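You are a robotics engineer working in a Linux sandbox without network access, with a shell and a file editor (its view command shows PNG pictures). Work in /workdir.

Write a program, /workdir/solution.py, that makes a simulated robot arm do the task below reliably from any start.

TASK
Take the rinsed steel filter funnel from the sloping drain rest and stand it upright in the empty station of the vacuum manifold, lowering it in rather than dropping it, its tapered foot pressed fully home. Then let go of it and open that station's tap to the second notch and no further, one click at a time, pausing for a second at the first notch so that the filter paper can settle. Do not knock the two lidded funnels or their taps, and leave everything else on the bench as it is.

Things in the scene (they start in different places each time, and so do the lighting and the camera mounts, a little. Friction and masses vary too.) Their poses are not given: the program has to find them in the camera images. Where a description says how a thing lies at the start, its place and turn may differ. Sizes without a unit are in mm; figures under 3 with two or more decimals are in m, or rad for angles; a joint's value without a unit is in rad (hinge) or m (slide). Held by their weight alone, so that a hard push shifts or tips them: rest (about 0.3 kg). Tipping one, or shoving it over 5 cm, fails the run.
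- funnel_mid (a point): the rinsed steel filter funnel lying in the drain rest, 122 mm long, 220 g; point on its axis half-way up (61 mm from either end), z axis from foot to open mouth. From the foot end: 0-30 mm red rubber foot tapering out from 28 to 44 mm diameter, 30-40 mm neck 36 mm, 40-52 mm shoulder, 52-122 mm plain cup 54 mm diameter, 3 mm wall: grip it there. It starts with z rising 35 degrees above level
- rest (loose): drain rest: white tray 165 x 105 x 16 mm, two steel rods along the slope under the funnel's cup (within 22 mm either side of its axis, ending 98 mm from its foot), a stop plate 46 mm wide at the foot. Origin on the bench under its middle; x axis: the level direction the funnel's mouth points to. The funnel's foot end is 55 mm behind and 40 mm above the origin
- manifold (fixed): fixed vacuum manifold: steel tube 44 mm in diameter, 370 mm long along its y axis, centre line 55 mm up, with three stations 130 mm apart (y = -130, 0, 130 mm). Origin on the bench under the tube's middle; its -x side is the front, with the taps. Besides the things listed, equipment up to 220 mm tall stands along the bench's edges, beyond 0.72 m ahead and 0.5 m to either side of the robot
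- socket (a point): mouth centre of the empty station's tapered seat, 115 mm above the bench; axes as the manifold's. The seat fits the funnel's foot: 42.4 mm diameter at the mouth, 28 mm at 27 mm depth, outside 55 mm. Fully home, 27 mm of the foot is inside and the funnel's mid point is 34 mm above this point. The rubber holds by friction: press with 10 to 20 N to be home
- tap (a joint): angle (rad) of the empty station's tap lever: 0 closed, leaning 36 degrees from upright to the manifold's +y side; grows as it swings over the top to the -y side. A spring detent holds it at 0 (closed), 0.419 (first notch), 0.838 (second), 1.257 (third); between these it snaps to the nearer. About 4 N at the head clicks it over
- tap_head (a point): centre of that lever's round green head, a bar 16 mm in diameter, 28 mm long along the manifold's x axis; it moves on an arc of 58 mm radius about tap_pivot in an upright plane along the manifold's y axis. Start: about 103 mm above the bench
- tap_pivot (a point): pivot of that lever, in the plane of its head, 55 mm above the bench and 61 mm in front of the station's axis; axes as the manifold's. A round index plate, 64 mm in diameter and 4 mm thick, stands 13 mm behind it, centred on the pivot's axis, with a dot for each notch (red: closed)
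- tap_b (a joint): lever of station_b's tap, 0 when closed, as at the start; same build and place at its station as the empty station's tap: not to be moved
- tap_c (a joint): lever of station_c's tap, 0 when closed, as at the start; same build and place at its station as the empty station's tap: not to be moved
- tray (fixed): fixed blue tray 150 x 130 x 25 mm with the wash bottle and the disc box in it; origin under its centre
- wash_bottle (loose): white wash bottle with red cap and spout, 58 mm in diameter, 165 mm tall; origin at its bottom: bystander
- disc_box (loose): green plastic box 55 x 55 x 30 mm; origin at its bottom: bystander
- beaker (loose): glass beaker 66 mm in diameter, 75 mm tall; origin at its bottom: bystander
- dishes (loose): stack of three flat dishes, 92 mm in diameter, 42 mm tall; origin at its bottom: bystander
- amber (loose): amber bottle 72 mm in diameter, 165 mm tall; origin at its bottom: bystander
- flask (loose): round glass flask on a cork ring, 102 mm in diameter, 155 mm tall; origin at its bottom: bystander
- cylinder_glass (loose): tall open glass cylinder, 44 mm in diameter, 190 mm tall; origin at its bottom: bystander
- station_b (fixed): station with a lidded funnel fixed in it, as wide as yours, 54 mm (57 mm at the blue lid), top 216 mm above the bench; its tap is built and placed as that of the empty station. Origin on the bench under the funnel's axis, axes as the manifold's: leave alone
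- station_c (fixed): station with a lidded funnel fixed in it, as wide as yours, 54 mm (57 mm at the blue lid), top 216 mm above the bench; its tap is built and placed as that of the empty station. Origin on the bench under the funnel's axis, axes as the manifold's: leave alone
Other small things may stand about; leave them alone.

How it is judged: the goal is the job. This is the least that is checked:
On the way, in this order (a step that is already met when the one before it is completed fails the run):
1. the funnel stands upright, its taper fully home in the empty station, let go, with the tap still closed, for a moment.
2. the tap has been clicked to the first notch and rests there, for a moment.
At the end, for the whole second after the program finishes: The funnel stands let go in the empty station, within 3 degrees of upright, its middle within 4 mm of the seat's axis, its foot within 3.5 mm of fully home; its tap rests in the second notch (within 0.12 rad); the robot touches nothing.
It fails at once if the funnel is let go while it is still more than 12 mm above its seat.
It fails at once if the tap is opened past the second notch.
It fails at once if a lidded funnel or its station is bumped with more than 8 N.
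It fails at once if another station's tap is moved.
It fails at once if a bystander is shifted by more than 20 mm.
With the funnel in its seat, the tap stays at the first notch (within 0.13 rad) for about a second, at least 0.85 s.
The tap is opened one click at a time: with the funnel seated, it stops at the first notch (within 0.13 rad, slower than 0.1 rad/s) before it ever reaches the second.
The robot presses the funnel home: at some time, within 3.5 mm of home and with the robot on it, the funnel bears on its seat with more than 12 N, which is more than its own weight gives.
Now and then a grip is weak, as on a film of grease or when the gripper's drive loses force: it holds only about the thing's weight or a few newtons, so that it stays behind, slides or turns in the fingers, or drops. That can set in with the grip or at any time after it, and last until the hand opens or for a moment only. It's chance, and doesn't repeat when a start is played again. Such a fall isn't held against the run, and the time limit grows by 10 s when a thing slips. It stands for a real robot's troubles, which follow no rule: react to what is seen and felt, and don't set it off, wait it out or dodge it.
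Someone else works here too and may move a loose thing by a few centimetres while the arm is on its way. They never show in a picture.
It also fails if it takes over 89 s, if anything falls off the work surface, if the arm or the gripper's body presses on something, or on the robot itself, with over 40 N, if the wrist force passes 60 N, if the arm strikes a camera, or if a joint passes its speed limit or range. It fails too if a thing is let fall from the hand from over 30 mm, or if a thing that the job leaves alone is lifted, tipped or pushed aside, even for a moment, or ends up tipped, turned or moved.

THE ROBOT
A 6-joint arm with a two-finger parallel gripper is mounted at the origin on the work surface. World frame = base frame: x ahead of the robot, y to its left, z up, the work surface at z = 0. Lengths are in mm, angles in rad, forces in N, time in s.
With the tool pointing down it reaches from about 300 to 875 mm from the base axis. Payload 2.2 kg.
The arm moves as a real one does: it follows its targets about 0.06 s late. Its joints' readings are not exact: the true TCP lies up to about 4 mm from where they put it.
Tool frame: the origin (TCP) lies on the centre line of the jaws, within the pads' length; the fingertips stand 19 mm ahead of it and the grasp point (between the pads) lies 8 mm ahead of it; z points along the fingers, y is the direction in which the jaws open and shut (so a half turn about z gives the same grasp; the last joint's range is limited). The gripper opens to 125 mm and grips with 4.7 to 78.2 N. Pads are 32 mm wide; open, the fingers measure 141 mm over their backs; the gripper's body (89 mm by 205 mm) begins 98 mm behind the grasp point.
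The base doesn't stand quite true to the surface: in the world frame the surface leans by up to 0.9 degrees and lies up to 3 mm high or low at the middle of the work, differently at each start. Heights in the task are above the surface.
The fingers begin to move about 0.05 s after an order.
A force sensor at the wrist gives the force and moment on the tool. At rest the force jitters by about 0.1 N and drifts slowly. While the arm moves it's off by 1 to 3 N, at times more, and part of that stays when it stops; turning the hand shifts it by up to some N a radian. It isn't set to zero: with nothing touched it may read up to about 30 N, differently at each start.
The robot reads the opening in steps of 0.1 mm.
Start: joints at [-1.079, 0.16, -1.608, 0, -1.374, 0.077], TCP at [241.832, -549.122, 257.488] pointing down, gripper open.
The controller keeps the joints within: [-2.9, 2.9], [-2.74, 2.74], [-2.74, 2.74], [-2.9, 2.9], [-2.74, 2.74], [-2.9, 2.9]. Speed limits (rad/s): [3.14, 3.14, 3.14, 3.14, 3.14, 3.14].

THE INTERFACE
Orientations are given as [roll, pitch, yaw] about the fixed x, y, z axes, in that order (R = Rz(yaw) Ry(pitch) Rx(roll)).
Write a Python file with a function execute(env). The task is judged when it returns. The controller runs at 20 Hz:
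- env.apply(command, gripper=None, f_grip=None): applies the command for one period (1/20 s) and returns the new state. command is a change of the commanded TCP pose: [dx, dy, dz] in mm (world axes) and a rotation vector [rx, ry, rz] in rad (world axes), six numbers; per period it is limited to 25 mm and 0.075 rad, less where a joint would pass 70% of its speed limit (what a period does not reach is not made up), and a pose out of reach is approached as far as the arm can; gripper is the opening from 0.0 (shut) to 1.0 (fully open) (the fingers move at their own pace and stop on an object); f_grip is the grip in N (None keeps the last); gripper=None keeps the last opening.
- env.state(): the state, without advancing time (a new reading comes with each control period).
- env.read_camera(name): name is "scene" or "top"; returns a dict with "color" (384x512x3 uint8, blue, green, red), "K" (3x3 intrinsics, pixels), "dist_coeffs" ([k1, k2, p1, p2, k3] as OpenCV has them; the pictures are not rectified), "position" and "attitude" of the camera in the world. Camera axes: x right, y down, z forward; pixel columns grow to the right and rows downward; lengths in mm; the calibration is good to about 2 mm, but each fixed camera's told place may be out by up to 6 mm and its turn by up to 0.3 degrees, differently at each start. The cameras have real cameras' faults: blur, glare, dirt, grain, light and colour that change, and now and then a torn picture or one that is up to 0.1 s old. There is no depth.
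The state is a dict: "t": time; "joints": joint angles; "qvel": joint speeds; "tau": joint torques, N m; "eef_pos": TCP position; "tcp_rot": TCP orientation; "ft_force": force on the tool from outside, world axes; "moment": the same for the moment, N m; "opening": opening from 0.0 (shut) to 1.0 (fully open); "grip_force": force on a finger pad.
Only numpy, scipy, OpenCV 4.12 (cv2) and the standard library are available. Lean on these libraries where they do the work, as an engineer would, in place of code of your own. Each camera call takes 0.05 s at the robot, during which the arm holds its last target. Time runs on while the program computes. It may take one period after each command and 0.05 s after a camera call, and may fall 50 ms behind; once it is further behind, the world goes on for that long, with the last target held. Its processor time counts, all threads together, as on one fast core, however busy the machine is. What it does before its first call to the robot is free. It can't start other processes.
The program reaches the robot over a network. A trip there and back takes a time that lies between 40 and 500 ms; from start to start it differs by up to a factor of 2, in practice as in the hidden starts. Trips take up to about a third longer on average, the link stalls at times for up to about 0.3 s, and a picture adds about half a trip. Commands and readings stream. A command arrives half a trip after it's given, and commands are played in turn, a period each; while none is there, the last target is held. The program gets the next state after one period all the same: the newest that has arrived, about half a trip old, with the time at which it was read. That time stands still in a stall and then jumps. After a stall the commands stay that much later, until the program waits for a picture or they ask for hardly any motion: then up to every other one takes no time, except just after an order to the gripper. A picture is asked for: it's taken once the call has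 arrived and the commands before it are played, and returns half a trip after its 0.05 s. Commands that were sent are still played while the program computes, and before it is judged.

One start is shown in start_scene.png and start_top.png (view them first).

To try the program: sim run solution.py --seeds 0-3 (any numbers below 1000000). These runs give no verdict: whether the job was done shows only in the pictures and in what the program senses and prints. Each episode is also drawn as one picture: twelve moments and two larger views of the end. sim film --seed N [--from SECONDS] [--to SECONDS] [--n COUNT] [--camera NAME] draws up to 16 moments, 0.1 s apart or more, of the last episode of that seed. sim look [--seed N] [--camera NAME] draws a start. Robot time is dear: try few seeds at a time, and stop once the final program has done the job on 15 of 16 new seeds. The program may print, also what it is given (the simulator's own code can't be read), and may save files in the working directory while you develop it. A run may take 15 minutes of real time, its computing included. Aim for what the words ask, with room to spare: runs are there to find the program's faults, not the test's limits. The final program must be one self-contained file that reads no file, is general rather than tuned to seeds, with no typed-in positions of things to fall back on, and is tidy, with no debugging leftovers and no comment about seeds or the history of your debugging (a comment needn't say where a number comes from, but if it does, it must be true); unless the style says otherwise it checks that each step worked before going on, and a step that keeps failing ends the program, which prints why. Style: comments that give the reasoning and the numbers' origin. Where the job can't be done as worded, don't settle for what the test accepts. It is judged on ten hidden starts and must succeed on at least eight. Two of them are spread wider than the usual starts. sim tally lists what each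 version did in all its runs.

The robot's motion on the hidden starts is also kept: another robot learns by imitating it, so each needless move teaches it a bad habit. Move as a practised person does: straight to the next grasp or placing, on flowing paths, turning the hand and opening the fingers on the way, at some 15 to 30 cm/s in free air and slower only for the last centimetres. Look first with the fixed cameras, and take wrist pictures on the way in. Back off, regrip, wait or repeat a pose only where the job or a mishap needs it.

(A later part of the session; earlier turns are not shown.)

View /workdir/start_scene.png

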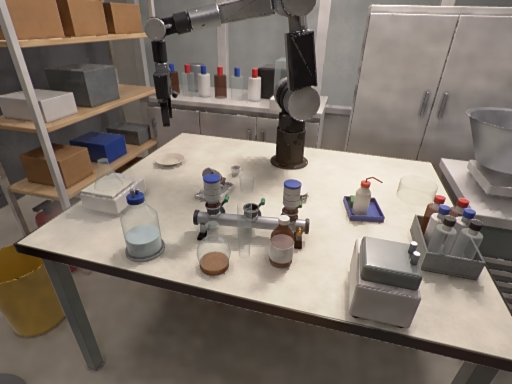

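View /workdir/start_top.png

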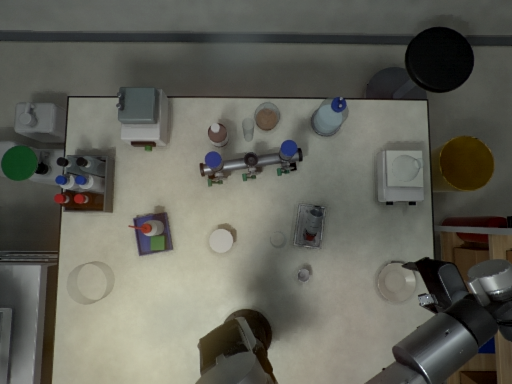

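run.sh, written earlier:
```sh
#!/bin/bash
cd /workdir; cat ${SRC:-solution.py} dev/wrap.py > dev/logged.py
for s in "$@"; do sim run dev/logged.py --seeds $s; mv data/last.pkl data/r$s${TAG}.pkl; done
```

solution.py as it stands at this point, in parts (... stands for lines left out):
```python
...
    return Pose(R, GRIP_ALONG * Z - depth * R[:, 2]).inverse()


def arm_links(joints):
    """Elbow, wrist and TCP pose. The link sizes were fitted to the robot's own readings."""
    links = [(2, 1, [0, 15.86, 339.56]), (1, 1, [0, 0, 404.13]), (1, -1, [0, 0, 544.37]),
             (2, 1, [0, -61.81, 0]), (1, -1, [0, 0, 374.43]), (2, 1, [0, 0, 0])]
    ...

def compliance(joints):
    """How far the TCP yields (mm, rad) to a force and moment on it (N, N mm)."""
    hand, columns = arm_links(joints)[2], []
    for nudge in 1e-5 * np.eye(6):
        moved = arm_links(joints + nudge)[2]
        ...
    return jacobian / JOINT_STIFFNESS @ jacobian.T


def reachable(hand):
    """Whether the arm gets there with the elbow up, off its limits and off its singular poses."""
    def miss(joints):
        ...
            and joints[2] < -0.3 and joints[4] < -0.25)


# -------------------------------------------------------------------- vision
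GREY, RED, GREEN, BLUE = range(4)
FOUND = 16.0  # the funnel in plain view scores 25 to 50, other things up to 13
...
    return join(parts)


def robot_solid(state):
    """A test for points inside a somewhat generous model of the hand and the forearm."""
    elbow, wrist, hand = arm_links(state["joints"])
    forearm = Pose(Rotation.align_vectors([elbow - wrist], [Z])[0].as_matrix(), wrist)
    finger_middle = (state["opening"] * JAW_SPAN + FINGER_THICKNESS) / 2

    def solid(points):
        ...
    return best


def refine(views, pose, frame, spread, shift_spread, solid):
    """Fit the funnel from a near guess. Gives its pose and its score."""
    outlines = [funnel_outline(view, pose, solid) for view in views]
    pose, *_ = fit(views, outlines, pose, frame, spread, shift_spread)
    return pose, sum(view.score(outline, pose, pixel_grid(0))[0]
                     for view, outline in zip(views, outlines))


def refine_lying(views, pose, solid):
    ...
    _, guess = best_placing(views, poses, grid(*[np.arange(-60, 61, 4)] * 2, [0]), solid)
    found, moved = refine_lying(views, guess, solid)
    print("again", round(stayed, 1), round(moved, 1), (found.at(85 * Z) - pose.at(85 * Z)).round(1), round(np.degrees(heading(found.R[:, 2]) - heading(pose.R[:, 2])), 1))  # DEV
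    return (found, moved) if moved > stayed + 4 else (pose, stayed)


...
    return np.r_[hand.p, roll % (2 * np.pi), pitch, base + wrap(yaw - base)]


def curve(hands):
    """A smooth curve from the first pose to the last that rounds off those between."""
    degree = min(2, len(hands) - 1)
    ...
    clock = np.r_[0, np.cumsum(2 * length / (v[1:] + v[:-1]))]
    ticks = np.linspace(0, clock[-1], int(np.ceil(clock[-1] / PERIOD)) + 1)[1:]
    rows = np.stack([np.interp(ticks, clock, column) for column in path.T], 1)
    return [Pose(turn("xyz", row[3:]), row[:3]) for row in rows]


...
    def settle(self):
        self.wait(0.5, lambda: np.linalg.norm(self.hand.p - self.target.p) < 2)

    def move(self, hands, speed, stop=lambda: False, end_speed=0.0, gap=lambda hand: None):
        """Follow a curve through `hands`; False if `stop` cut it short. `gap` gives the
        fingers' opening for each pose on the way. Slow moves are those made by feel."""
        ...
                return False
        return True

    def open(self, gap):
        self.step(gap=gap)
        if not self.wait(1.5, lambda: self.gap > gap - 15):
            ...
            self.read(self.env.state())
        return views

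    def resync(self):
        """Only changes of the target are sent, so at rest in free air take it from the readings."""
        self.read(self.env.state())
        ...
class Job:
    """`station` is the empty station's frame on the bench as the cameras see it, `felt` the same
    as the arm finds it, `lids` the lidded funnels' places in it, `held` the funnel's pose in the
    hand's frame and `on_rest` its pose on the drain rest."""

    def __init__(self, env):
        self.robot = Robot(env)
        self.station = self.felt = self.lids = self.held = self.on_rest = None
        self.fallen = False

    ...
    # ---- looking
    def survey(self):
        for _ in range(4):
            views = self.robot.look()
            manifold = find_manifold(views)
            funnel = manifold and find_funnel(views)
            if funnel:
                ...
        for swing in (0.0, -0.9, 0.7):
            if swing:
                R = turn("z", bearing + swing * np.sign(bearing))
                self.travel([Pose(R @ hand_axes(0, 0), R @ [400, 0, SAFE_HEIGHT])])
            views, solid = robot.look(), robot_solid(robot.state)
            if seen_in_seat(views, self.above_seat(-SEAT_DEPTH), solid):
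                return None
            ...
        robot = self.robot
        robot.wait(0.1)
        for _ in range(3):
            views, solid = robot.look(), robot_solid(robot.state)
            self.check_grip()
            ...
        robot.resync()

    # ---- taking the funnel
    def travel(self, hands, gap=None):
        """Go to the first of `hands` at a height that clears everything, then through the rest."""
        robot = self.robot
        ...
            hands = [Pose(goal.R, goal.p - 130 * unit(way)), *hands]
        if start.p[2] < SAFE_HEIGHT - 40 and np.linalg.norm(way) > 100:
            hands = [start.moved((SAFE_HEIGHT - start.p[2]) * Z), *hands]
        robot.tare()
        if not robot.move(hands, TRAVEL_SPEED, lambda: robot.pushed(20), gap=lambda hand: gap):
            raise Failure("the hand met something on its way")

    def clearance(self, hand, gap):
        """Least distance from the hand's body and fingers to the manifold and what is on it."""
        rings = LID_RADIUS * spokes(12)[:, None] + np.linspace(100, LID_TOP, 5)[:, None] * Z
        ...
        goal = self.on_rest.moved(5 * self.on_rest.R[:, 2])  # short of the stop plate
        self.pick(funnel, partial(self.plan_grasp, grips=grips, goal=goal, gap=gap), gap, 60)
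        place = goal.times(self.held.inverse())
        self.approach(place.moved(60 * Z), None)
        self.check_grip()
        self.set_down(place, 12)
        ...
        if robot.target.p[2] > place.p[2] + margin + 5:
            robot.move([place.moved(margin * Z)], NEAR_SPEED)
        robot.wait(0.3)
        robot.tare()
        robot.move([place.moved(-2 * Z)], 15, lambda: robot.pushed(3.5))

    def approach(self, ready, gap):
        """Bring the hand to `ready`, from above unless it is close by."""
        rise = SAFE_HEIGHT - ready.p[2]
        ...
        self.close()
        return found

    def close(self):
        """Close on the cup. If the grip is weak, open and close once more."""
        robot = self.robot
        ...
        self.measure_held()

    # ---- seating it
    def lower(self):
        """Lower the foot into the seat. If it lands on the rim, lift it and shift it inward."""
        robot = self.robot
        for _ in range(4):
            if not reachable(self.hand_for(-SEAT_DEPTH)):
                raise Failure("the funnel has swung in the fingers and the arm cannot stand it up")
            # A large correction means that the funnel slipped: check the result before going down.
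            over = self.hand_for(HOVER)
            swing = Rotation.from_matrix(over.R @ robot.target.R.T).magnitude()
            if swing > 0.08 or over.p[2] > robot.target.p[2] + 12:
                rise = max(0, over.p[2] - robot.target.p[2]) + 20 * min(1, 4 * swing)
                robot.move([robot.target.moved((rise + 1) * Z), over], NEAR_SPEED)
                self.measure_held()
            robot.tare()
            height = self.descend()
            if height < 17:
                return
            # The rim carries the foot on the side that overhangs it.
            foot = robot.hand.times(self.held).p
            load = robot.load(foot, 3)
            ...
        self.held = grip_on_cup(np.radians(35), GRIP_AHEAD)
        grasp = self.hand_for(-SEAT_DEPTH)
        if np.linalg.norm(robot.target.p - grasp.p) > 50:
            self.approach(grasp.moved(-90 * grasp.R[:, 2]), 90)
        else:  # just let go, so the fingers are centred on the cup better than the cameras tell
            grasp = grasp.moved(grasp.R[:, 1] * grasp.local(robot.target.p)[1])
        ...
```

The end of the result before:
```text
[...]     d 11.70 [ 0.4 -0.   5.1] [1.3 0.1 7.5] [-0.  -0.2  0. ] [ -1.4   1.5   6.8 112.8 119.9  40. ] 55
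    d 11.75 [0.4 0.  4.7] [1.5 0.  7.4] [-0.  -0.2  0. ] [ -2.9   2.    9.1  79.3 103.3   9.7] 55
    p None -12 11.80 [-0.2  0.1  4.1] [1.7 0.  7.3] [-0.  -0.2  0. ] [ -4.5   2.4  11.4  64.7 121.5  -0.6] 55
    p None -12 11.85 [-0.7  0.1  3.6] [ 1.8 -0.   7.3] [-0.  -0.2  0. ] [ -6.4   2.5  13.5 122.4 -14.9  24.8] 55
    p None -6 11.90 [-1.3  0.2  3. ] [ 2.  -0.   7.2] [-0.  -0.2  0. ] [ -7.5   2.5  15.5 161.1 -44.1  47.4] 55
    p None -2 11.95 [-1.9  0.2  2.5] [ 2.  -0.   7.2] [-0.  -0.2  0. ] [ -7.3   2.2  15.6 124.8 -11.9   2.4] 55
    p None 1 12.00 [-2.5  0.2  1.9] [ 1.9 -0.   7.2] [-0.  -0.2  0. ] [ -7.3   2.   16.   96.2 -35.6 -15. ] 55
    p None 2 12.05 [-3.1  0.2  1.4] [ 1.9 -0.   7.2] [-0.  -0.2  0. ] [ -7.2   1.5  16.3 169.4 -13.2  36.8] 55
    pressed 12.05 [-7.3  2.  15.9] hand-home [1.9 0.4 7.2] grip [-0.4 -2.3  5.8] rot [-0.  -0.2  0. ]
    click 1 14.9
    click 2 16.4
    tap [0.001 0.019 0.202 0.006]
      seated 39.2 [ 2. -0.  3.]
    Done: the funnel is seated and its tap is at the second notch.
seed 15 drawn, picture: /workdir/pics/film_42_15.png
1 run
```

```bash
cd /workdir; cat > dev/seen.py <<'E'
import sys,pickle; sys.path.insert(0,'.')
import solution
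from solution import *
solution.print=lambda *a:None
np.set_printoptions(suppress=True,linewidth=200,precision=2,legacy='1.25')
rows=np.load('data/rows.npy');rows=rows[~np.isin(rows[:,0],[11,32,76,94,116])]
d=pickle.load(open('data/s002.pkl','rb'));top=View(d[0][1],(0,0))
def ik(h):
    f=lambda j:(lambda t:np.r_[(t.p-h.p)/300,(t.R-h.R).ravel()])(arm_links(j)[2])
    return least_squares(f,[heading(h.p),.2,-1.8,0,-1.1,0],method='lm',xtol=1e-5).x
S=arm_links([-1.079,0.16,-1.608,0,-1.374,0.077])[2];o=[]
for r in rows:
    R=lying(np.radians(r[9]),REST_SLOPE);F=Pose(R,np.r_[r[7:9],40+88*np.sin(REST_SLOPE)]-88*R[:,2])
    g=F.times(grip_on_cup(np.radians(35),6).inverse());ready=g.moved(-90*g.R[:,2]);rise=285-ready.p[2]
    over=ready.moved(rise*(Z-.5*ready.R[:,2]*[1,1,0]));way=(over.p-S.p)*[1,1,0]
    c=curve([S]+([over.moved(-130*unit(way))] if np.linalg.norm(way)>260 else [])+[over,ready]);dist=np.linalg.norm(c[:,:3]-ready.p,axis=1);v=[]
    for b in (0,40,80,110,140,170):
        row=c[np.argmin(abs(dist-b))];h=Pose(turn('xyz',row[3:]),row[:3])
        v.append(len(funnel_outline(top,F,robot_solid(dict(joints=ik(h),opening=1))).points)/len(funnel_outline(top,F).points))
    o.append([r[0],r[7],r[8],r[9],*v])
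o=np.array(o);print('left',np.percentile(o[o[:,2]>0][:,4:],[5,25,50],axis=0));print('right',np.percentile(o[o[:,2]<0][:,4:],[5,25,50],axis=0));print(o[np.isin(o[:,0],[1,3,4,8,15,41,13,9,77,97])])
E
OMP_NUM_THREADS=1 python3 dev/seen.py
```

```text
left [[0.07 0.07 0.   0.   0.   0.  ]
 [0.52 0.61 0.62 0.6  0.15 0.  ]
 [0.96 0.99 1.   1.   0.51 0.17]]
right [[0.   0.   0.   0.   0.   0.11]
 [0.   0.   0.   0.   0.15 1.  ]
 [0.19 0.19 0.31 0.34 1.   1.  ]]
[[   1.    394.32 -373.61  -22.94    0.33    0.53    0.96    1.      1.      1.  ]
 [   3.    580.23 -426.53   15.94    0.25    0.15    0.      0.      0.24    1.  ]
 [   4.    345.18 -426.27  -19.02    0.3     0.42    0.94    1.      1.      1.  ]
 [   8.    400.95 -401.86   -2.24    0.      0.      0.74    1.      1.      1.  ]
 [   9.    506.82 -276.6    19.53    0.6     0.55    0.26    0.      0.01    0.91]
 [  13.    625.84 -213.81   31.03    1.      1.      1.      0.56    0.      0.  ]
 [  15.    425.14 -369.58  -15.94    0.      0.      0.31    0.8     1.      1.  ]
 [  41.    640.82 -288.96  -10.42    0.      0.      0.      0.      0.65    1.  ]
 [  77.    686.63  166.84  -50.92    0.      0.      0.      0.07    0.5     1.  ]
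 [  97.    589.27  392.1   -24.82    0.47    0.51    0.53    0.5     0.07    0.  ]]
```

```bash
cd /workdir; python3 - <<'E'
s=open('solution.py').read()
def rep(a,b,n=None):
    global s
    assert a in s,a
    s=s.replace(a,b)
def between(a,b,new):
    global s
    i=s.index(a);j=s.index(b,i);s=s[:i]+new+s[j:]
between("def reachable(hand)","# -------------------------------------------------------------------- vision",'''def joints_for(hand):
    """Joint angles, elbow up, that come nearest to a TCP pose."""
    def miss(joints):
        tcp = arm_links(joints)[2]
        return np.r_[(tcp.p - hand.p) / 300, (tcp.R - hand.R).ravel()]

    base = heading(hand.p)
    guess = [base, 0.2, -1.8, 0, -1.1, wrap(base - heading(hand.R[:, 0]))]
    return wrap(least_squares(miss, guess, method="lm", xtol=1e-4, max_nfev=120).x)


def reachable(hand):
    """Whether the arm gets there, off its limits and with neither elbow nor wrist straight."""
    joints = joints_for(hand)
    return (np.linalg.norm(arm_links(joints)[2].p - hand.p) < 0.5
            and np.all(abs(joints) < JOINT_LIMITS - 0.04) and joints[2] < -0.3 and joints[4] < -0.25)


''')
rep("def robot_solid(state):","def robot_solid(joints, gap):")
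rep('''arm_links(state["joints"])
    forearm''','''arm_links(joints)
    forearm''')
rep('(state["opening"] * JAW_SPAN + FINGER_THICKNESS)','(gap + FINGER_THICKNESS)')
rep("robot_solid(robot.state)","robot.solid()")
rep("    def resync(self):",'''    def solid(self):
        return robot_solid(self.state["joints"], self.gap)

    def resync(self):''')
rep('''def refine(views''','''def funnel_score(views, pose, solid):
    return sum(view.score(funnel_outline(view, pose, solid), pose, pixel_grid(0))[0]
               for view in views)


def refine(views''')
rep('''    return pose, sum(view.score(outline, pose, pixel_grid(0))[0]
                     for view, outline in zip(views, outlines))
''','''    return pose, funnel_score(views, pose, solid)
''')
rep("if moved > stayed + 4 else","if moved > max(stayed + 4, 10) else")
rep('''def curve(hands):''','''def as_pose(vector):
    return Pose(turn("xyz", vector[3:]), vector[:3])


def curve(hands):''')
rep('''[Pose(turn("xyz", row[3:]), row[:3]) for row in rows]''','[as_pose(row) for row in rows]')
between("    def move(self","    def open(self",'''    def follow(self, path, speed, stop=lambda: False, end_speed=0.0, gap=lambda hand: None):
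        """Follow a curve; False if `stop` cut it short. `gap` gives the fingers' opening for each
        pose on the way. Slow moves are made by feel, so they wait out a stall of the link."""
        ordered = None
        for hand in timed(path, speed, end_speed):
            if speed < NEAR_SPEED:
                self.step_feeling(hand)
            else:
                wanted = gap(hand)
                self.step(hand, None if wanted == ordered else wanted)
                ordered = wanted
            if stop():
                return False
        return True

    def move(self, hands, *args, **kwargs):
        return self.follow(curve([self.target, *hands]), *args, **kwargs)

''')
between("    def travel(self","    def clearance",'''    def way_to(self, goal):
        """Poses that lead to `goal`: over everything and then down, unless it is close by."""
        start = self.robot.target
        if np.linalg.norm(goal.p - start.p) < 100:
            return [goal]
        over = goal.moved((SAFE_HEIGHT - goal.p[2]) * (Z - 0.5 * goal.R[:, 2] * [1, 1, 0]))
        level = (over.p - start.p) * [1, 1, 0]
        hands = [over, goal]
        if np.linalg.norm(level) > 260:  # come down only when nearly there
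            hands.insert(0, over.moved(-130 * unit(level)))
        if start.p[2] < SAFE_HEIGHT - 45:
            hands.insert(0, start.moved((SAFE_HEIGHT - start.p[2]) * Z))
        return hands

    def path_to(self, goal):
        return curve([self.robot.target, *self.way_to(goal)])

    def travel(self, path, gap=None):
        robot = self.robot
        robot.tare()
        if not robot.follow(path, TRAVEL_SPEED, lambda: robot.pushed(20), gap=lambda hand: gap):
            raise Failure("the hand met something on its way")

''')
between("    def approach(self","    def close(",'''    def lookout(self, path, funnel, gap):
        """Where on `path` to look at the funnel again: as late as the arm leaves it in sight.
        The last pictures tell how well it would show from there."""
        to_go = np.linalg.norm(path[:, :3] - path[-1, :3], axis=1)
        for distance in (0, 80, 130, 180):
            index = np.argmax(to_go <= distance)
            solid = robot_solid(joints_for(as_pose(path[index])), gap)
            if index > 0 and funnel_score(self.views, funnel, solid) > FOUND:
                print("lookout", distance)  # DEV
                return index
        return len(path) - 1

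    def pick(self, funnel, plan, gap, speed):
        """Go to the funnel, see whether it is still there, and grip it. Gives its pose."""
        robot = self.robot

        def planned(funnel):
            hands = plan(funnel)
            if not hands:
                raise Failure("the funnel lies where the hand cannot take it")
            return hands

        ready, grasp = planned(funnel)
        path = self.path_to(ready)
        self.travel(path[:self.lookout(path, funnel, gap) + 1], gap)
        robot.step()
        found, _ = find_again(robot.look(), funnel, robot.solid())
        robot.resync()
        if found is not funnel:
            ready, grasp = planned(found)
        if Rotation.from_matrix(ready.R @ robot.target.R.T).magnitude() > 0.6:
            self.travel(self.path_to(ready), gap)  # too much of a turn to make on the way down
        # The last 75 mm run along the fingers.
        hands = [*self.way_to(ready)[:-1], grasp.moved(-75 * grasp.R[:, 2]), grasp]
        robot.tare()
        if not robot.move(hands, speed, lambda: robot.pushed(7)):
            raise Mishap("a finger touched something on the way to the funnel")
        self.close()
        return found

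''')
rep("self.travel([Pose(R @ hand_axes(0, 0), R @ [400, 0, SAFE_HEIGHT])])","self.travel(self.path_to(Pose(R @ hand_axes(0, 0), R @ [400, 0, SAFE_HEIGHT])))")
rep("self.approach(place.moved(60 * Z), None)","self.travel(self.path_to(place.moved(60 * Z)))")
rep("self.approach(grasp.moved(-90 * grasp.R[:, 2]), 90)","self.travel(self.path_to(grasp.moved(-90 * grasp.R[:, 2])), 90)")
rep("            views = self.robot.look()\n            manifold","            views = self.views = self.robot.look()\n            manifold")
rep("            views, solid = robot.look(), robot.solid()\n            if seen_in_seat","            views = self.views = robot.look()\n            solid = robot.solid()\n            if seen_in_seat")
rep("self.held = self.on_rest = None","self.held = self.on_rest = self.views = None")
rep('''hand's frame and `on_rest` its pose on the drain rest."""''','''hand's frame, `on_rest` its pose on the drain rest and `views` the pictures it was found in."""''')
between("    def lower(self)","            robot.tare()\n            height",'''    def lower(self):
        """Lower the foot into the seat. If it lands on the rim, lift it and shift it inward."""
        robot = self.robot
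        # A large correction means that the funnel has slipped: make it with the foot well clear,
        # and look at the result before going down.
        for _ in range(2):
            if not reachable(self.hand_for(-SEAT_DEPTH)):
                raise Failure("the funnel has swung in the fingers and the arm cannot stand it up")
            over = self.hand_for(HOVER)
            swing = Rotation.from_matrix(over.R @ robot.target.R.T).magnitude()
            sag = over.p[2] - robot.target.p[2]
            if swing < 0.08 and sag < 12:
                break
            robot.move([robot.target.moved((max(sag, 1) + 20 * min(1, 4 * swing)) * Z), over],
                       NEAR_SPEED)
            self.measure_held()
        for _ in range(4):
''')
rep("            if height < 17:\n","            if height < 17:  # home is at about 0, the rim at 27\n")
open('solution.py','w').write(s)
E
cp solution.py dev/sol_dev.py; F='grep -v -e ^1.run -e printed: -e drawn -e manifold -e funnel.\['
dev/run.sh 15 8 | cut -c1-200 | $F
echo "open 45 2 55.5" > dev/fault.txt; TAG=s dev/run.sh 17 | cut -c1-200| $F; : > dev/fault.txt; sed -n '/^class Robot/,$p' solution.py | grep -v '# DEV'
```

```text
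seed 15: ran (17.66 s, 0.49 s of it while the program computed)
  peaks (forces smoothed over 0.04 s; joint_speed as a share of its limit): {'wrist_N': 13.07, 'joint_speed': 0.28}
    plan 15 [180.  20. -15.] 109
    lookout 130
    again 26.6 25.3 [-0.4 -0.2 -1.2] 0.4
    grip 4.8917 53.9 55 [-0.  -1.2  0. ]
      held 31.9 [ 0.1  1.8 -1. ] [0.4 0. ]
      held 31.5 [ 0.1  1.7 -0.9] [0.8 0. ]
    pressed 10.5167 [-1.9 -0.1 14.5] hand-home [-1.3 -0.4  5.4] grip [-1.4 -2.1  6.5] rot [-0.  -0.2  0. ]
    click 1 13.5167
    click 2 15.0667
    tap [0.011 0.022 0.213 0.011]
      seated 39.3 [ 2. -0.  3.]
    Done: the funnel is seated and its tap is at the second notch.
seed 8: ran (18.3 s, 0.49 s of it while the program computed)
  peaks (forces smoothed over 0.04 s; joint_speed as a share of its limit): {'wrist_N': 14.32, 'joint_speed': 0.21}
    plan 15 [180.  20.   1.] 279
    lookout 80
    again 30.3 30.4 [-0.1 -0.8 -0.5] -0.9
    grip 4.5833 53.9 55 [-0.6  1.   0.3]
      held 37.5 [-1.3 -2.5  3.3] [ 0.2 -0. ]
      held 37.6 [-1.4 -2.5  3.3] [ 0.4 -0. ]
    pressed 11.1083 [-0.7 -0.3 15. ] hand-home [-1.4  0.3  5.3] grip [-0.1  2.8  2. ] rot [-0.1 -0.2  0.1]
    click 1 14.1083
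    click 2 15.6583
    tap [ 0.006 -0.006  0.245  0.005]
      seated 37.8 [0. 2. 3.]
    Done: the funnel is seated and its tap is at the second notch.
seed 17: ran (15.4 s, 0.48 s of it while the program computed)
  peaks (forces smoothed over 0.04 s; joint_speed as a share of its limit): {'wrist_N': 35.92, 'joint_speed': 0.28}
    plan 15 [180.  20.  28.] 160
    lookout 0
    again 36.9 35.8 [1.8 0.9 0.8] -2.5
    grip 6.1917 53.9 55 [ 1.6 -1.4  2.3]
      held 35.3 [-11.3   2.9   6.7] [-0.3 -0. ]
      held 35.1 [-10.1   3.9   1.6] [ 2.1 -0. ]
    rim 33.66714869775501 [43.39193063 25.49566994 -0.        ] [  -4.23642816   -1.267545      5.17085104  131.8343113  -224.37320944
       53.41946154]
    rim 33.56520356581019 [  6.29608293 -15.61390547   0.        ] [   1.36002801    3.96260321    6.97421719 -108.89476786  -43.9102498
       -0.46899364]
    rim 34.88003999860553 [-47.65804145  25.53369182   0.        ] [  1.22158884  -3.61971501   5.17156709 132.04920041 246.46675892
      48.30852273]
    rim 33.654644724638715 [  8.71291204 -17.79735616   0.        ] [ -3.35969134  -0.66977481   3.15445014 -56.14087254 -27.48444657
     -18.93837798]
    Stopped: the funnel's foot does not find the seat
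class Robot:
    """Keeps the commanded pose, the latest readings and the cameras' alignment."""

    def __init__(self, env):
        self.env = env
        self.loads = deque(maxlen=5)
        self.read(env.state())
        self.target = self.hand
        self.tare()
        self.shifts = np.zeros((2, 2))

    def read(self, state):
        self.state = state
        self.time = state["t"]
        self.hand = Pose(turn("xyz", state["tcp_rot"]), np.asarray(state["eef_pos"]))
        self.gap = state["opening"] * JAW_SPAN
        self.loads.append(np.r_[state["ft_force"], 1000 * np.asarray(state["moment"])])

    def tare(self):
        self.zero = np.mean(self.loads, axis=0)

    def load(self, about, count=2):
        """Outside force and its moment about a point, since the last tare."""
        force, moment = np.split(np.mean(list(self.loads)[-count:], axis=0) - self.zero, 2)
        return np.r_[force, moment + np.cross(self.hand.at(-SENSOR_BEHIND * Z) - about, force)]

    def force(self, count=2):
        return self.load(self.hand.p, count)[:3]

    def pushed(self, limit):
        return np.linalg.norm(self.force()) > limit

    def step(self, hand=None, gap=None):
        """One period. False if the link has stalled, so that the readings are not new."""
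        hand, before = hand or self.target, self.time
        spin = Rotation.from_matrix(hand.R @ self.target.R.T).as_rotvec()
        self.read(self.env.apply(np.r_[hand.p - self.target.p, spin],
                                 None if gap is None else gap / JAW_SPAN, GRIP_FORCE))
        self.target = hand
        return self.time > before

    def step_feeling(self, hand):
        """A step that is not followed by the next until there is a new reading."""
        if not self.step(hand):
            self.wait(1.0, lambda since=self.time: self.time > since)

    def wait(self, seconds, until=lambda: False):
        """Hold still for a time on the robot's clock; True if `until` came about first."""
        end = self.time + seconds - PERIOD / 2
        while not until():
            if self.time >= end:
                return False
            self.step()
        return True

    def settle(self):
        self.wait(0.5, lambda: np.linalg.norm(self.hand.p - self.target.p) < 2)

    def follow(self, path, speed, stop=lambda: False, end_speed=0.0, gap=lambda hand: None):
        """Follow a curve; False if `stop` cut it short. `gap` gives the fingers' opening for each
        pose on the way. Slow moves are made by feel, so they wait out a stall of the link."""
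        ordered = None
        for hand in timed(path, speed, end_speed):
            if speed < NEAR_SPEED:
                self.step_feeling(hand)
            else:
                wanted = gap(hand)
                self.step(hand, None if wanted == ordered else wanted)
                ordered = wanted
            if stop():
                return False
        return True

    def move(self, hands, *args, **kwargs):
        return self.follow(curve([self.target, *hands]), *args, **kwargs)

    def open(self, gap):
        self.step(gap=gap)
        if not self.wait(1.5, lambda: self.gap > gap - 15):
            raise Failure("the fingers do not open")

    def look(self):
        """Pictures, taken while the arm stands still."""
        views = []
        for name, shift in zip(("top", "scene"), self.shifts):
            views.append(View(self.env.read_camera(name), shift))
            self.read(self.env.state())
        return views

    def solid(self):
        return robot_solid(self.state["joints"], self.gap)

    def resync(self):
        """Only changes of the target are sent, so at rest in free air take it from the readings."""
        self.read(self.env.state())
        self.target = self.hand


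# ------------------------------------------------------------------- the job
class Job:
    """`station` is the empty station's frame on the bench as the cameras see it, `felt` the same
    as the arm finds it, `lids` the lidded funnels' places in it, `held` the funnel's pose in the
    hand's frame, `on_rest` its pose on the drain rest and `views` the pictures it was found in."""

    def __init__(self, env):
        self.robot = Robot(env)
        self.station = self.felt = self.lids = self.held = self.on_rest = self.views = None
        self.fallen = False

    def run(self):
        funnel = self.on_rest = self.survey()
        for _ in range(4):
            try:
                if funnel is None:
                    self.regrip()
                else:
                    self.fetch(funnel)
                    self.carry()
                    self.lower()
                self.press()
                break
            except Mishap as mishap:
                print("Trying again:", mishap)
                funnel = self.search()
        else:
            raise Failure("the funnel keeps getting away")
        self.open_tap()

    # ---- looking
    def survey(self):
        for _ in range(4):
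            views = self.views = self.robot.look()
            manifold = find_manifold(views)
            funnel = manifold and find_funnel(views)
            if funnel:
                break
        else:
            raise Failure("the funnel was not found" if manifold else "the manifold was not found")
        self.robot.shifts = [view.shift for view in views]
        pose, empty = manifold
        self.station = Pose(pose.R, pose.at(empty * Y))
        self.lids = np.array([[y - empty] for y in STATIONS if y != empty]) * Y
        return funnel

    def search(self):
        """Take the empty hand away and find the funnel; None if it stands in the seat.
        If the arm hides it, the arm swings aside."""
        robot = self.robot
        self.fallen = True
        robot.open(90)
        back = robot.target.moved(-50 * robot.target.R[:, 2])
        if back.p[2] < SAFE_HEIGHT - 40:
            robot.move([back, back.moved(-40 * back.R[:, 2])], NEAR_SPEED)
        robot.wait(0.4)  # a fallen funnel may still be rolling
        bearing = heading(robot.target.p)
        for swing in (0.0, -0.9, 0.7):
            if swing:
                R = turn("z", bearing + swing * np.sign(bearing))
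                self.travel(self.path_to(Pose(R @ hand_axes(0, 0), R @ [400, 0, SAFE_HEIGHT])))
            views = self.views = robot.look()
            solid = robot.solid()
            if seen_in_seat(views, self.above_seat(-SEAT_DEPTH), solid):
                return None
            funnel, score = find_again(views, self.on_rest, solid)
            if score > 1.5 * FOUND:  # it has stayed behind
                return funnel
            funnel = find_funnel(views, solid, loose=True)
            if funnel:
                return funnel
        raise Failure("the funnel has slipped from the hand and is not to be seen")

    def above_seat(self, height):
        """The funnel upright with its foot `height` above the seat's mouth."""
        return Pose(self.station.R, self.station.at((SEAT_TOP + height) * Z))

    def hand_for(self, height):
        return self.above_seat(height).times(self.held.inverse())

    def measure_held(self):
        """Look at the funnel in the hand, above the seat, and update `held`."""
        robot = self.robot
        robot.wait(0.1)
        for _ in range(3):
            views, solid = robot.look(), robot.solid()
            self.check_grip()
            funnel, score = find_held(views, robot.hand.times(self.held), solid)
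            if score > FOUND:
                self.held = robot.hand.inverse().times(funnel)
                break
        else:
            print("The held funnel is not clear in the pictures: going by feel.")
        robot.resync()

    # ---- taking the funnel
    def way_to(self, goal):
        """Poses that lead to `goal`: over everything and then down, unless it is close by."""
        start = self.robot.target
        if np.linalg.norm(goal.p - start.p) < 100:
            return [goal]
        over = goal.moved((SAFE_HEIGHT - goal.p[2]) * (Z - 0.5 * goal.R[:, 2] * [1, 1, 0]))
        level = (over.p - start.p) * [1, 1, 0]
        hands = [over, goal]
        if np.linalg.norm(level) > 260:  # come down only when nearly there
            hands.insert(0, over.moved(-130 * unit(level)))
        if start.p[2] < SAFE_HEIGHT - 45:
            hands.insert(0, start.moved((SAFE_HEIGHT - start.p[2]) * Z))
        return hands

    def path_to(self, goal):
        return curve([self.robot.target, *self.way_to(goal)])

    def travel(self, path, gap=None):
        robot = self.robot
        robot.tare()
        if not robot.follow(path, TRAVEL_SPEED, lambda: robot.pushed(20), gap=lambda hand: gap):
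            raise Failure("the hand met something on its way")

    def clearance(self, hand, gap):
        """Least distance from the hand's body and fingers to the manifold and what is on it."""
        rings = LID_RADIUS * spokes(12)[:, None] + np.linspace(100, LID_TOP, 5)[:, None] * Z
        middle = self.lids.sum(0) / 3
        tube = middle + grid([-75, -30, 25], np.linspace(-185, 185, 16), [TUBE_HEIGHT + TUBE_RADIUS])
        points = hand.local(self.station.at(np.vstack(
            [tube, *(lid + rings.reshape(-1, 3) for lid in self.lids)])))
        boxes = ((-150, [44.5, 102.5, 60]), (-36, [16, gap / 2 + FINGER_THICKNESS, 55]))
        return min(np.linalg.norm(np.maximum(abs(points - z * Z) - half, 0), axis=1).min()
                   for z, half in boxes)

    def plan_grasp(self, funnel, grips, goal, gap):
        """The first of `grips` with which the hand can take the funnel and bring it to `goal`.
        Sets `held`; gives the hand's poses just clear of the cup and on it, or None.

        Beside a lidded funnel the hand may roll a little away about the funnel's axis;
        12 degrees still keeps the pads off the rest's rods."""
        axis = funnel.R[:, 2]
        level = lying(heading(axis), np.arcsin(axis[2]))
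        for room, held, roll in itertools.product([15, 4], grips, np.radians([0, 12, -12])):
            grasp = Pose(level @ turn("z", roll), funnel.p).times(held.inverse())
            hands = grasp.moved(-90 * grasp.R[:, 2]), grasp, goal.times(held.inverse())
            if min(self.clearance(hand, gap) for hand in hands) > room and all(map(reachable, hands)):
                self.held = held
                return hands[:2]
        return None

    def fetch(self, funnel):
        """Take the funnel with a grip that can stand it in the seat."""
        # The hand's lean over the upright funnel is 35 degrees if the arm allows: enough for
        # the top camera to see into the cup, and clear of the wrist's straight pose.
        grips = [grip_on_cup(lean, GRIP_AHEAD) for lean in np.radians([35, 40, 30, 45, 25, 50])]
        plan = partial(self.plan_grasp, grips=grips, goal=self.above_seat(-SEAT_DEPTH), gap=JAW_SPAN)
        if self.fallen and (funnel.R[2, 2] < 0.4 or not plan(funnel)):
            self.return_to_rest(funnel)
            funnel = self.on_rest
        funnel = self.pick(funnel, plan, JAW_SPAN, NEAR_SPEED)
        if not self.fallen:
            self.on_rest = funnel

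    def return_to_rest(self, funnel):
        """A funnel lying flat can only be taken from above, which is no grip for standing it up:
        lay it on the rest first. The grip is shallow and narrow, for the bench and what is on it."""
        robot, gap = self.robot, 78.0
        grips = [Pose(turn("z", flip), 0 * Z).times(grip_on_cup(lean, GRIP_AHEAD + 4))
                 for lean in np.radians([90, 75, 105, 60, 120]) for flip in (0, np.pi)]
        goal = self.on_rest.moved(5 * self.on_rest.R[:, 2])  # short of the stop plate
        self.pick(funnel, partial(self.plan_grasp, grips=grips, goal=goal, gap=gap), gap, 60)
        place = goal.times(self.held.inverse())
        self.travel(self.path_to(place.moved(60 * Z)))
        self.check_grip()
        self.set_down(place, 12)
        robot.open(100)
        robot.move([place.moved(-90 * place.R[:, 2])], NEAR_SPEED)

    def set_down(self, place, margin):
        """Lower the held funnel to `place`, by feel over the last `margin` mm."""
        robot = self.robot
        if robot.target.p[2] > place.p[2] + margin + 5:
            robot.move([place.moved(margin * Z)], NEAR_SPEED)
        robot.wait(0.3)
        robot.tare()
        robot.move([place.moved(-2 * Z)], 15, lambda: robot.pushed(3.5))

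    def lookout(self, path, funnel, gap):
        """Where on `path` to look at the funnel again: as late as the arm leaves it in sight.
        The last pictures tell how well it would show from there."""
        to_go = np.linalg.norm(path[:, :3] - path[-1, :3], axis=1)
        for distance in (0, 80, 130, 180):
            index = np.argmax(to_go <= distance)
            solid = robot_solid(joints_for(as_pose(path[index])), gap)
            if index > 0 and funnel_score(self.views, funnel, solid) > FOUND:
                return index
        return len(path) - 1

    def pick(self, funnel, plan, gap, speed):
        """Go to the funnel, see whether it is still there, and grip it. Gives its pose."""
        robot = self.robot

        def planned(funnel):
            hands = plan(funnel)
            if not hands:
                raise Failure("the funnel lies where the hand cannot take it")
            return hands

        ready, grasp = planned(funnel)
        path = self.path_to(ready)
        self.travel(path[:self.lookout(path, funnel, gap) + 1], gap)
        robot.step()
        found, _ = find_again(robot.look(), funnel, robot.solid())
        robot.resync()
        if found is not funnel:
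            ready, grasp = planned(found)
        if Rotation.from_matrix(ready.R @ robot.target.R.T).magnitude() > 0.6:
            self.travel(self.path_to(ready), gap)  # too much of a turn to make on the way down
        # The last 75 mm run along the fingers.
        hands = [*self.way_to(ready)[:-1], grasp.moved(-75 * grasp.R[:, 2]), grasp]
        robot.tare()
        if not robot.move(hands, speed, lambda: robot.pushed(7)):
            raise Mishap("a finger touched something on the way to the funnel")
        self.close()
        return found

    def close(self):
        """Close on the cup. If the grip is weak, open and close once more."""
        robot = self.robot
        for _ in range(2):
            robot.step(gap=0)
            firm = robot.wait(1.0, lambda: not self.weak())
            if abs(robot.gap - 2 * CUP_RADIUS) > 4:
                raise Mishap("the fingers have missed the cup")
            if firm:
                return
            robot.open(75)
        raise Mishap("the grip stays weak")

    def weak(self):
        return self.robot.state["grip_force"] < 0.5 * GRIP_FORCE

    def empty_handed(self):
        return self.robot.gap < 25  # thinner than any part of the funnel

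    def check_grip(self):
        if self.empty_handed():
            raise Mishap("the funnel has slipped from the fingers")

    def route(self, start, hover):
        """Poses that lead the held funnel to `hover`: straight there if the lidded funnels allow,
        else round their front, so that it would not fall on them, and only failing that over them."""
        station = self.station
        last = station.local(hover.p) + 20 * Z  # the foot then passes some 40 mm over the taps
        first = np.r_[station.local(start.p)[:2], last[2] - 15]
        side = np.sign(first[1])
        outer = side * max(side * self.lids[:, 1])
        detours = [[]]
        for front in (-110, -135, -160):
            inward = [front, side * 45, last[2]]
            detours += [[inward], [[front, outer + side * 110, last[2]], inward]]
        routes = [[first + 0.2 * ((detour or [last])[0] - first), *detour] for detour in detours]
        routes.append([first + 110 * Z, last + 90 * Z])
        angles = np.array([as_vector(start)[3:], as_vector(hover)[3:]])
        for route in routes:
            points = np.array([*route, last])
            way = np.r_[0, np.cumsum(np.linalg.norm(np.diff(points, axis=0), axis=1))]
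            hands = [start.moved(45 * Z), *(
                Pose(turn("xyz", [1 - share, share] @ angles), station.at(point))
                for point, share in zip(points, 0.2 + 0.8 * way / way[-1])), hover]
            track = station.local(curve([start, *hands])[:, :3])
            # A lid's radius, the 46 mm that the tilted cup reaches from the TCP, 20 mm to spare.
            if np.linalg.norm((track[:, None] - self.lids)[..., :2], axis=2).min() > 95:
                break
        return hands

    def carry(self):
        """Lift the funnel, stand it up on the way, and stop just above the seat."""
        robot = self.robot
        start = robot.target
        hands = self.route(start, self.hand_for(HOVER))

        def weak_at_start():
            return self.weak() and np.linalg.norm(robot.target.p - start.p) < 90

        robot.tare()
        if not robot.move(hands, TRAVEL_SPEED,
                          lambda: robot.pushed(15) or self.empty_handed() or weak_at_start()):
            if robot.pushed(15):
                raise Failure("the funnel caught on something")
            robot.wait(0.3, self.empty_handed)
            self.check_grip()
            # Still over the place it came from: better to lay it back than to carry it so.
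            self.set_down(start, 35)  # it may have slid down in the fingers
            raise Mishap("the grip gave way")
        self.measure_held()

    # ---- seating it
    def lower(self):
        """Lower the foot into the seat. If it lands on the rim, lift it and shift it inward."""
        robot = self.robot
        # A large correction means that the funnel has slipped: make it with the foot well clear,
        # and look at the result before going down.
        for _ in range(2):
            if not reachable(self.hand_for(-SEAT_DEPTH)):
                raise Failure("the funnel has swung in the fingers and the arm cannot stand it up")
            over = self.hand_for(HOVER)
            swing = Rotation.from_matrix(over.R @ robot.target.R.T).magnitude()
            sag = over.p[2] - robot.target.p[2]
            if swing < 0.08 and sag < 12:
                break
            robot.move([robot.target.moved((max(sag, 1) + 20 * min(1, 4 * swing)) * Z), over],
                       NEAR_SPEED)
            self.measure_held()
        for _ in range(4):
            robot.tare()
            height = self.descend()
            if height < 17:  # home is at about 0, the rim at 27
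                return
            # The rim carries the foot on the side that overhangs it.
            foot = robot.hand.times(self.held).p
            load = robot.load(foot, 3)
            contact = np.cross(Z, load[3:])
            inward = -8 * unit(contact)
            self.held = self.held.moved(-inward @ robot.hand.R)
            robot.move([robot.target.moved(10 * Z), self.hand_for(height - SEAT_DEPTH + 10)], 60)
            robot.wait(0.3)
        raise Failure("the funnel's foot does not find the seat")

    def descend(self):
        """Go down until the funnel bears on something; gives its height above home."""
        robot, up = self.robot, self.station.R[:, 2]
        home = self.hand_for(-SEAT_DEPTH)
        # Arm and seat are stiff: landing at 30 mm/s gives over 30 N. Home comes up to 7 mm
        # earlier than the pictures say, so creep from 11 mm above it.
        robot.move([self.hand_for(6), self.hand_for(11 - SEAT_DEPTH)], 45,
                   lambda: robot.force()[2] > 4 or self.empty_handed(), end_speed=CREEP_SPEED)
        while robot.force(1)[2] < 7 and robot.target.p[2] > home.p[2] - SLIDE_LIMIT:
            self.check_grip()
            # Give way to the taper's sideways push, beyond the sensor's error of about 1 N.
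            side = robot.force() * [1, 1, 0]
            side = np.clip(0.12 * (side - np.clip(side, -1, 1)), -0.5, 0.5)
            robot.step_feeling(robot.target.moved(side - CREEP_SPEED * PERIOD * up))
        return (robot.hand.p - home.p) @ up


    def bear(self):
        """Servo to a force straight down the seat's axis. False if the funnel slides in the
        fingers instead."""
        robot, up = self.robot, self.station.R[:, 2]
        home = self.hand_for(-SEAT_DEPTH)
        foot = robot.hand.times(self.held).at(SEAT_DEPTH / 2 * Z)
        across = robot.hand.R[:, 1]
        # The joints give unevenly, so a target moved straight down would push sideways as much
        # as down. Move it the way they give, a small share at a time because of the delay.
        gain = 0.15 * compliance(robot.state["joints"])
        good, before, rocking = 0, robot.load(robot.hand.p, 4), None
        for _ in range(round(4 / PERIOD)):
            if robot.hand.p[2] < home.p[2] - SLIDE_LIMIT or self.empty_handed():
                break
            load = robot.load(robot.hand.p)
            push = load[:3] @ up
            # A funnel that has swung a little in the pads wedges short of home. The seat's push
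            # then misses the axis by 30 mm or more: rock the funnel that way until it doesn't.
            lever = robot.load(foot, 3)[3:] @ across / max(push, 8)
            if rocking is None and abs(lever) > 25:
                rocking = np.sign(lever)
            elif rocking and rocking * lever < 14:
                rocking = 0
            good = good + 1 if abs(push - PRESS_FORCE) < 2 and not rocking else 0
            if good >= 4:
                return True
            # Act on the load as it will be when this step takes effect, three periods on.
            wanted = PRESS_FORCE * np.r_[up, np.cross(foot - robot.hand.p, up)]
            change, before = gain @ (load + 3 * (load - before) - wanted), load
            change /= max(1, np.linalg.norm(change[:3]) / 0.8)  # at most 0.8 mm a period
            if rocking:
                change += 0.004 * rocking * np.r_[np.cross(across, robot.hand.p - foot), across]
            R = Rotation.from_rotvec(change[3:]).as_matrix()
            robot.step_feeling(Pose(R @ robot.target.R, robot.target.p + change[:3]))
        return False

    def press(self):
        """Press the funnel home, ease off and let go."""
        robot = self.robot
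        for _ in range(3):
            if self.bear():
                break
            self.check_grip()
            if not seen_in_seat(robot.look(), self.above_seat(-SEAT_DEPTH), robot.solid()):
                raise Failure("the funnel slides in the fingers and is not deep enough to let go")
            print("Gripping again: the funnel slides in the fingers instead of going home.")
            self.regrip()
        else:
            raise Failure("the funnel cannot be pressed home")
        # Where the hand now is tells where the station is for the arm: exactly between the pads,
        # and the other two ways about as well as the cameras do, so those are averaged.
        offset = self.above_seat(GRIP_ALONG - SEAT_DEPTH).local(robot.hand.at(GRIP_AHEAD * Z))
        self.felt = Pose(self.station.R, self.station.at(np.clip(offset, [-6, -12, -6], [6, 12, 6])
                                                         * [0.5, 1, 0.5]))
        self.let_go()

    def let_go(self):
        """Take the spring out of the arm first, so that it doesn't jump as the fingers open."""
        self.robot.move([self.robot.hand], 60)
        self.robot.open(80)

    def regrip(self):
        """Take a new hold on the funnel where it stands in the seat, to press it."""
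        robot = self.robot
        if robot.gap < 70:
            self.let_go()
        self.held = grip_on_cup(np.radians(35), GRIP_AHEAD)
        grasp = self.hand_for(-SEAT_DEPTH)
        if np.linalg.norm(robot.target.p - grasp.p) > 50:
            self.travel(self.path_to(grasp.moved(-90 * grasp.R[:, 2])), 90)
        else:  # just let go, so the fingers are centred on the cup better than the cameras tell
            grasp = grasp.moved(grasp.R[:, 1] * grasp.local(robot.target.p)[1])
        robot.move([grasp], NEAR_SPEED / 2)
        robot.wait(0.4)
        robot.tare()
        self.close()

    # ---- the tap
    def pusher(self, travel):
        """The hand with the back of its shut fingers `travel` mm past the closed tap's head.
        The pads grip the head, so they rise as it does: lagging behind would jam the lever."""
        R = hand_axes(0, TAP_TILT)
        rise = np.interp(travel, [-6, 12, 19, 34], [-5, 10, 10, 14])
        tip = tap_head(0) + [3, HEAD_RADIUS + FINGER_THICKNESS - travel, rise - 14]
        return self.felt.times(Pose(R, tip - TIP_AHEAD * R[:, 2]))

    def click(self, notch):
        """Push the lever over into `notch`. True if it resisted and then snapped away."""
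        robot, across = self.robot, self.felt.R[:, 1]
        # It snaps 12 mm before the notch: stopping 4 mm short leaves the finger clear of it.
        begin, end = tap_travel(notch - 1), tap_travel(notch) - 4
        pushes = []

        def feel():
            pushes.append(robot.force() @ across)
            return pushes[-1] > 20

        robot.tare()
        if not robot.move([self.pusher(t) for t in np.linspace(begin - 2, end, 6)], 40, feel):
            return False

        def snapped():
            feel()
            arrived = (robot.hand.p - robot.target.p) @ across < 2
            return arrived and max(pushes) > 1.8 and pushes[-1] < max(pushes) / 2

        return robot.wait(0.6, snapped)

    def open_tap(self):
        robot, felt, notch = self.robot, self.felt, 0
        leave = [robot.target.moved(felt.R @ [-70, 0, 5])]
        for _ in range(3):
            start = self.pusher(tap_travel(notch) - 7)
            # The fingers shut once their tips are off the cup.
            if not robot.move([*leave, start.moved(felt.R @ [0, 6, 55]), start], NEAR_SPEED,
                              lambda: robot.pushed(11),
                              gap=lambda hand: 0 if felt.local(hand.p)[0] < -55 else None):
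                raise Failure("the hand met something on its way to the tap")
            robot.settle()
            while notch < 2 and self.click(notch + 1):
                notch += 1
                if notch == 1:
                    robot.wait(0.75)  # with the stop before and the run-up after: over a second
            # Back off far enough for the top camera to see the tap.
            robot.move([robot.target.moved(felt.R @ [0, 8, 25]),
                        Pose(start.R, felt.at([-110, 35, 200]))], NEAR_SPEED)
            robot.step()
            views = robot.look()
            seen = read_tap(views[0], self.station)
            notch = notch if seen is None else seen
            if notch > 2:
                raise Failure("the tap has gone past the second notch")
            if notch == 2:
                if not seen_in_seat(views, self.above_seat(-SEAT_DEPTH), robot.solid()):
                    raise Failure("the tap is open, but the funnel is not seen in its seat")
                return
            leave = []
        raise Failure("the tap does not click over")


def execute(env):
    try:
        Job(env).run()
        print("Done: the funnel is seated and its tap is at the second notch.")
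    except Failure as failure:
        print("Stopped:", failure)
```

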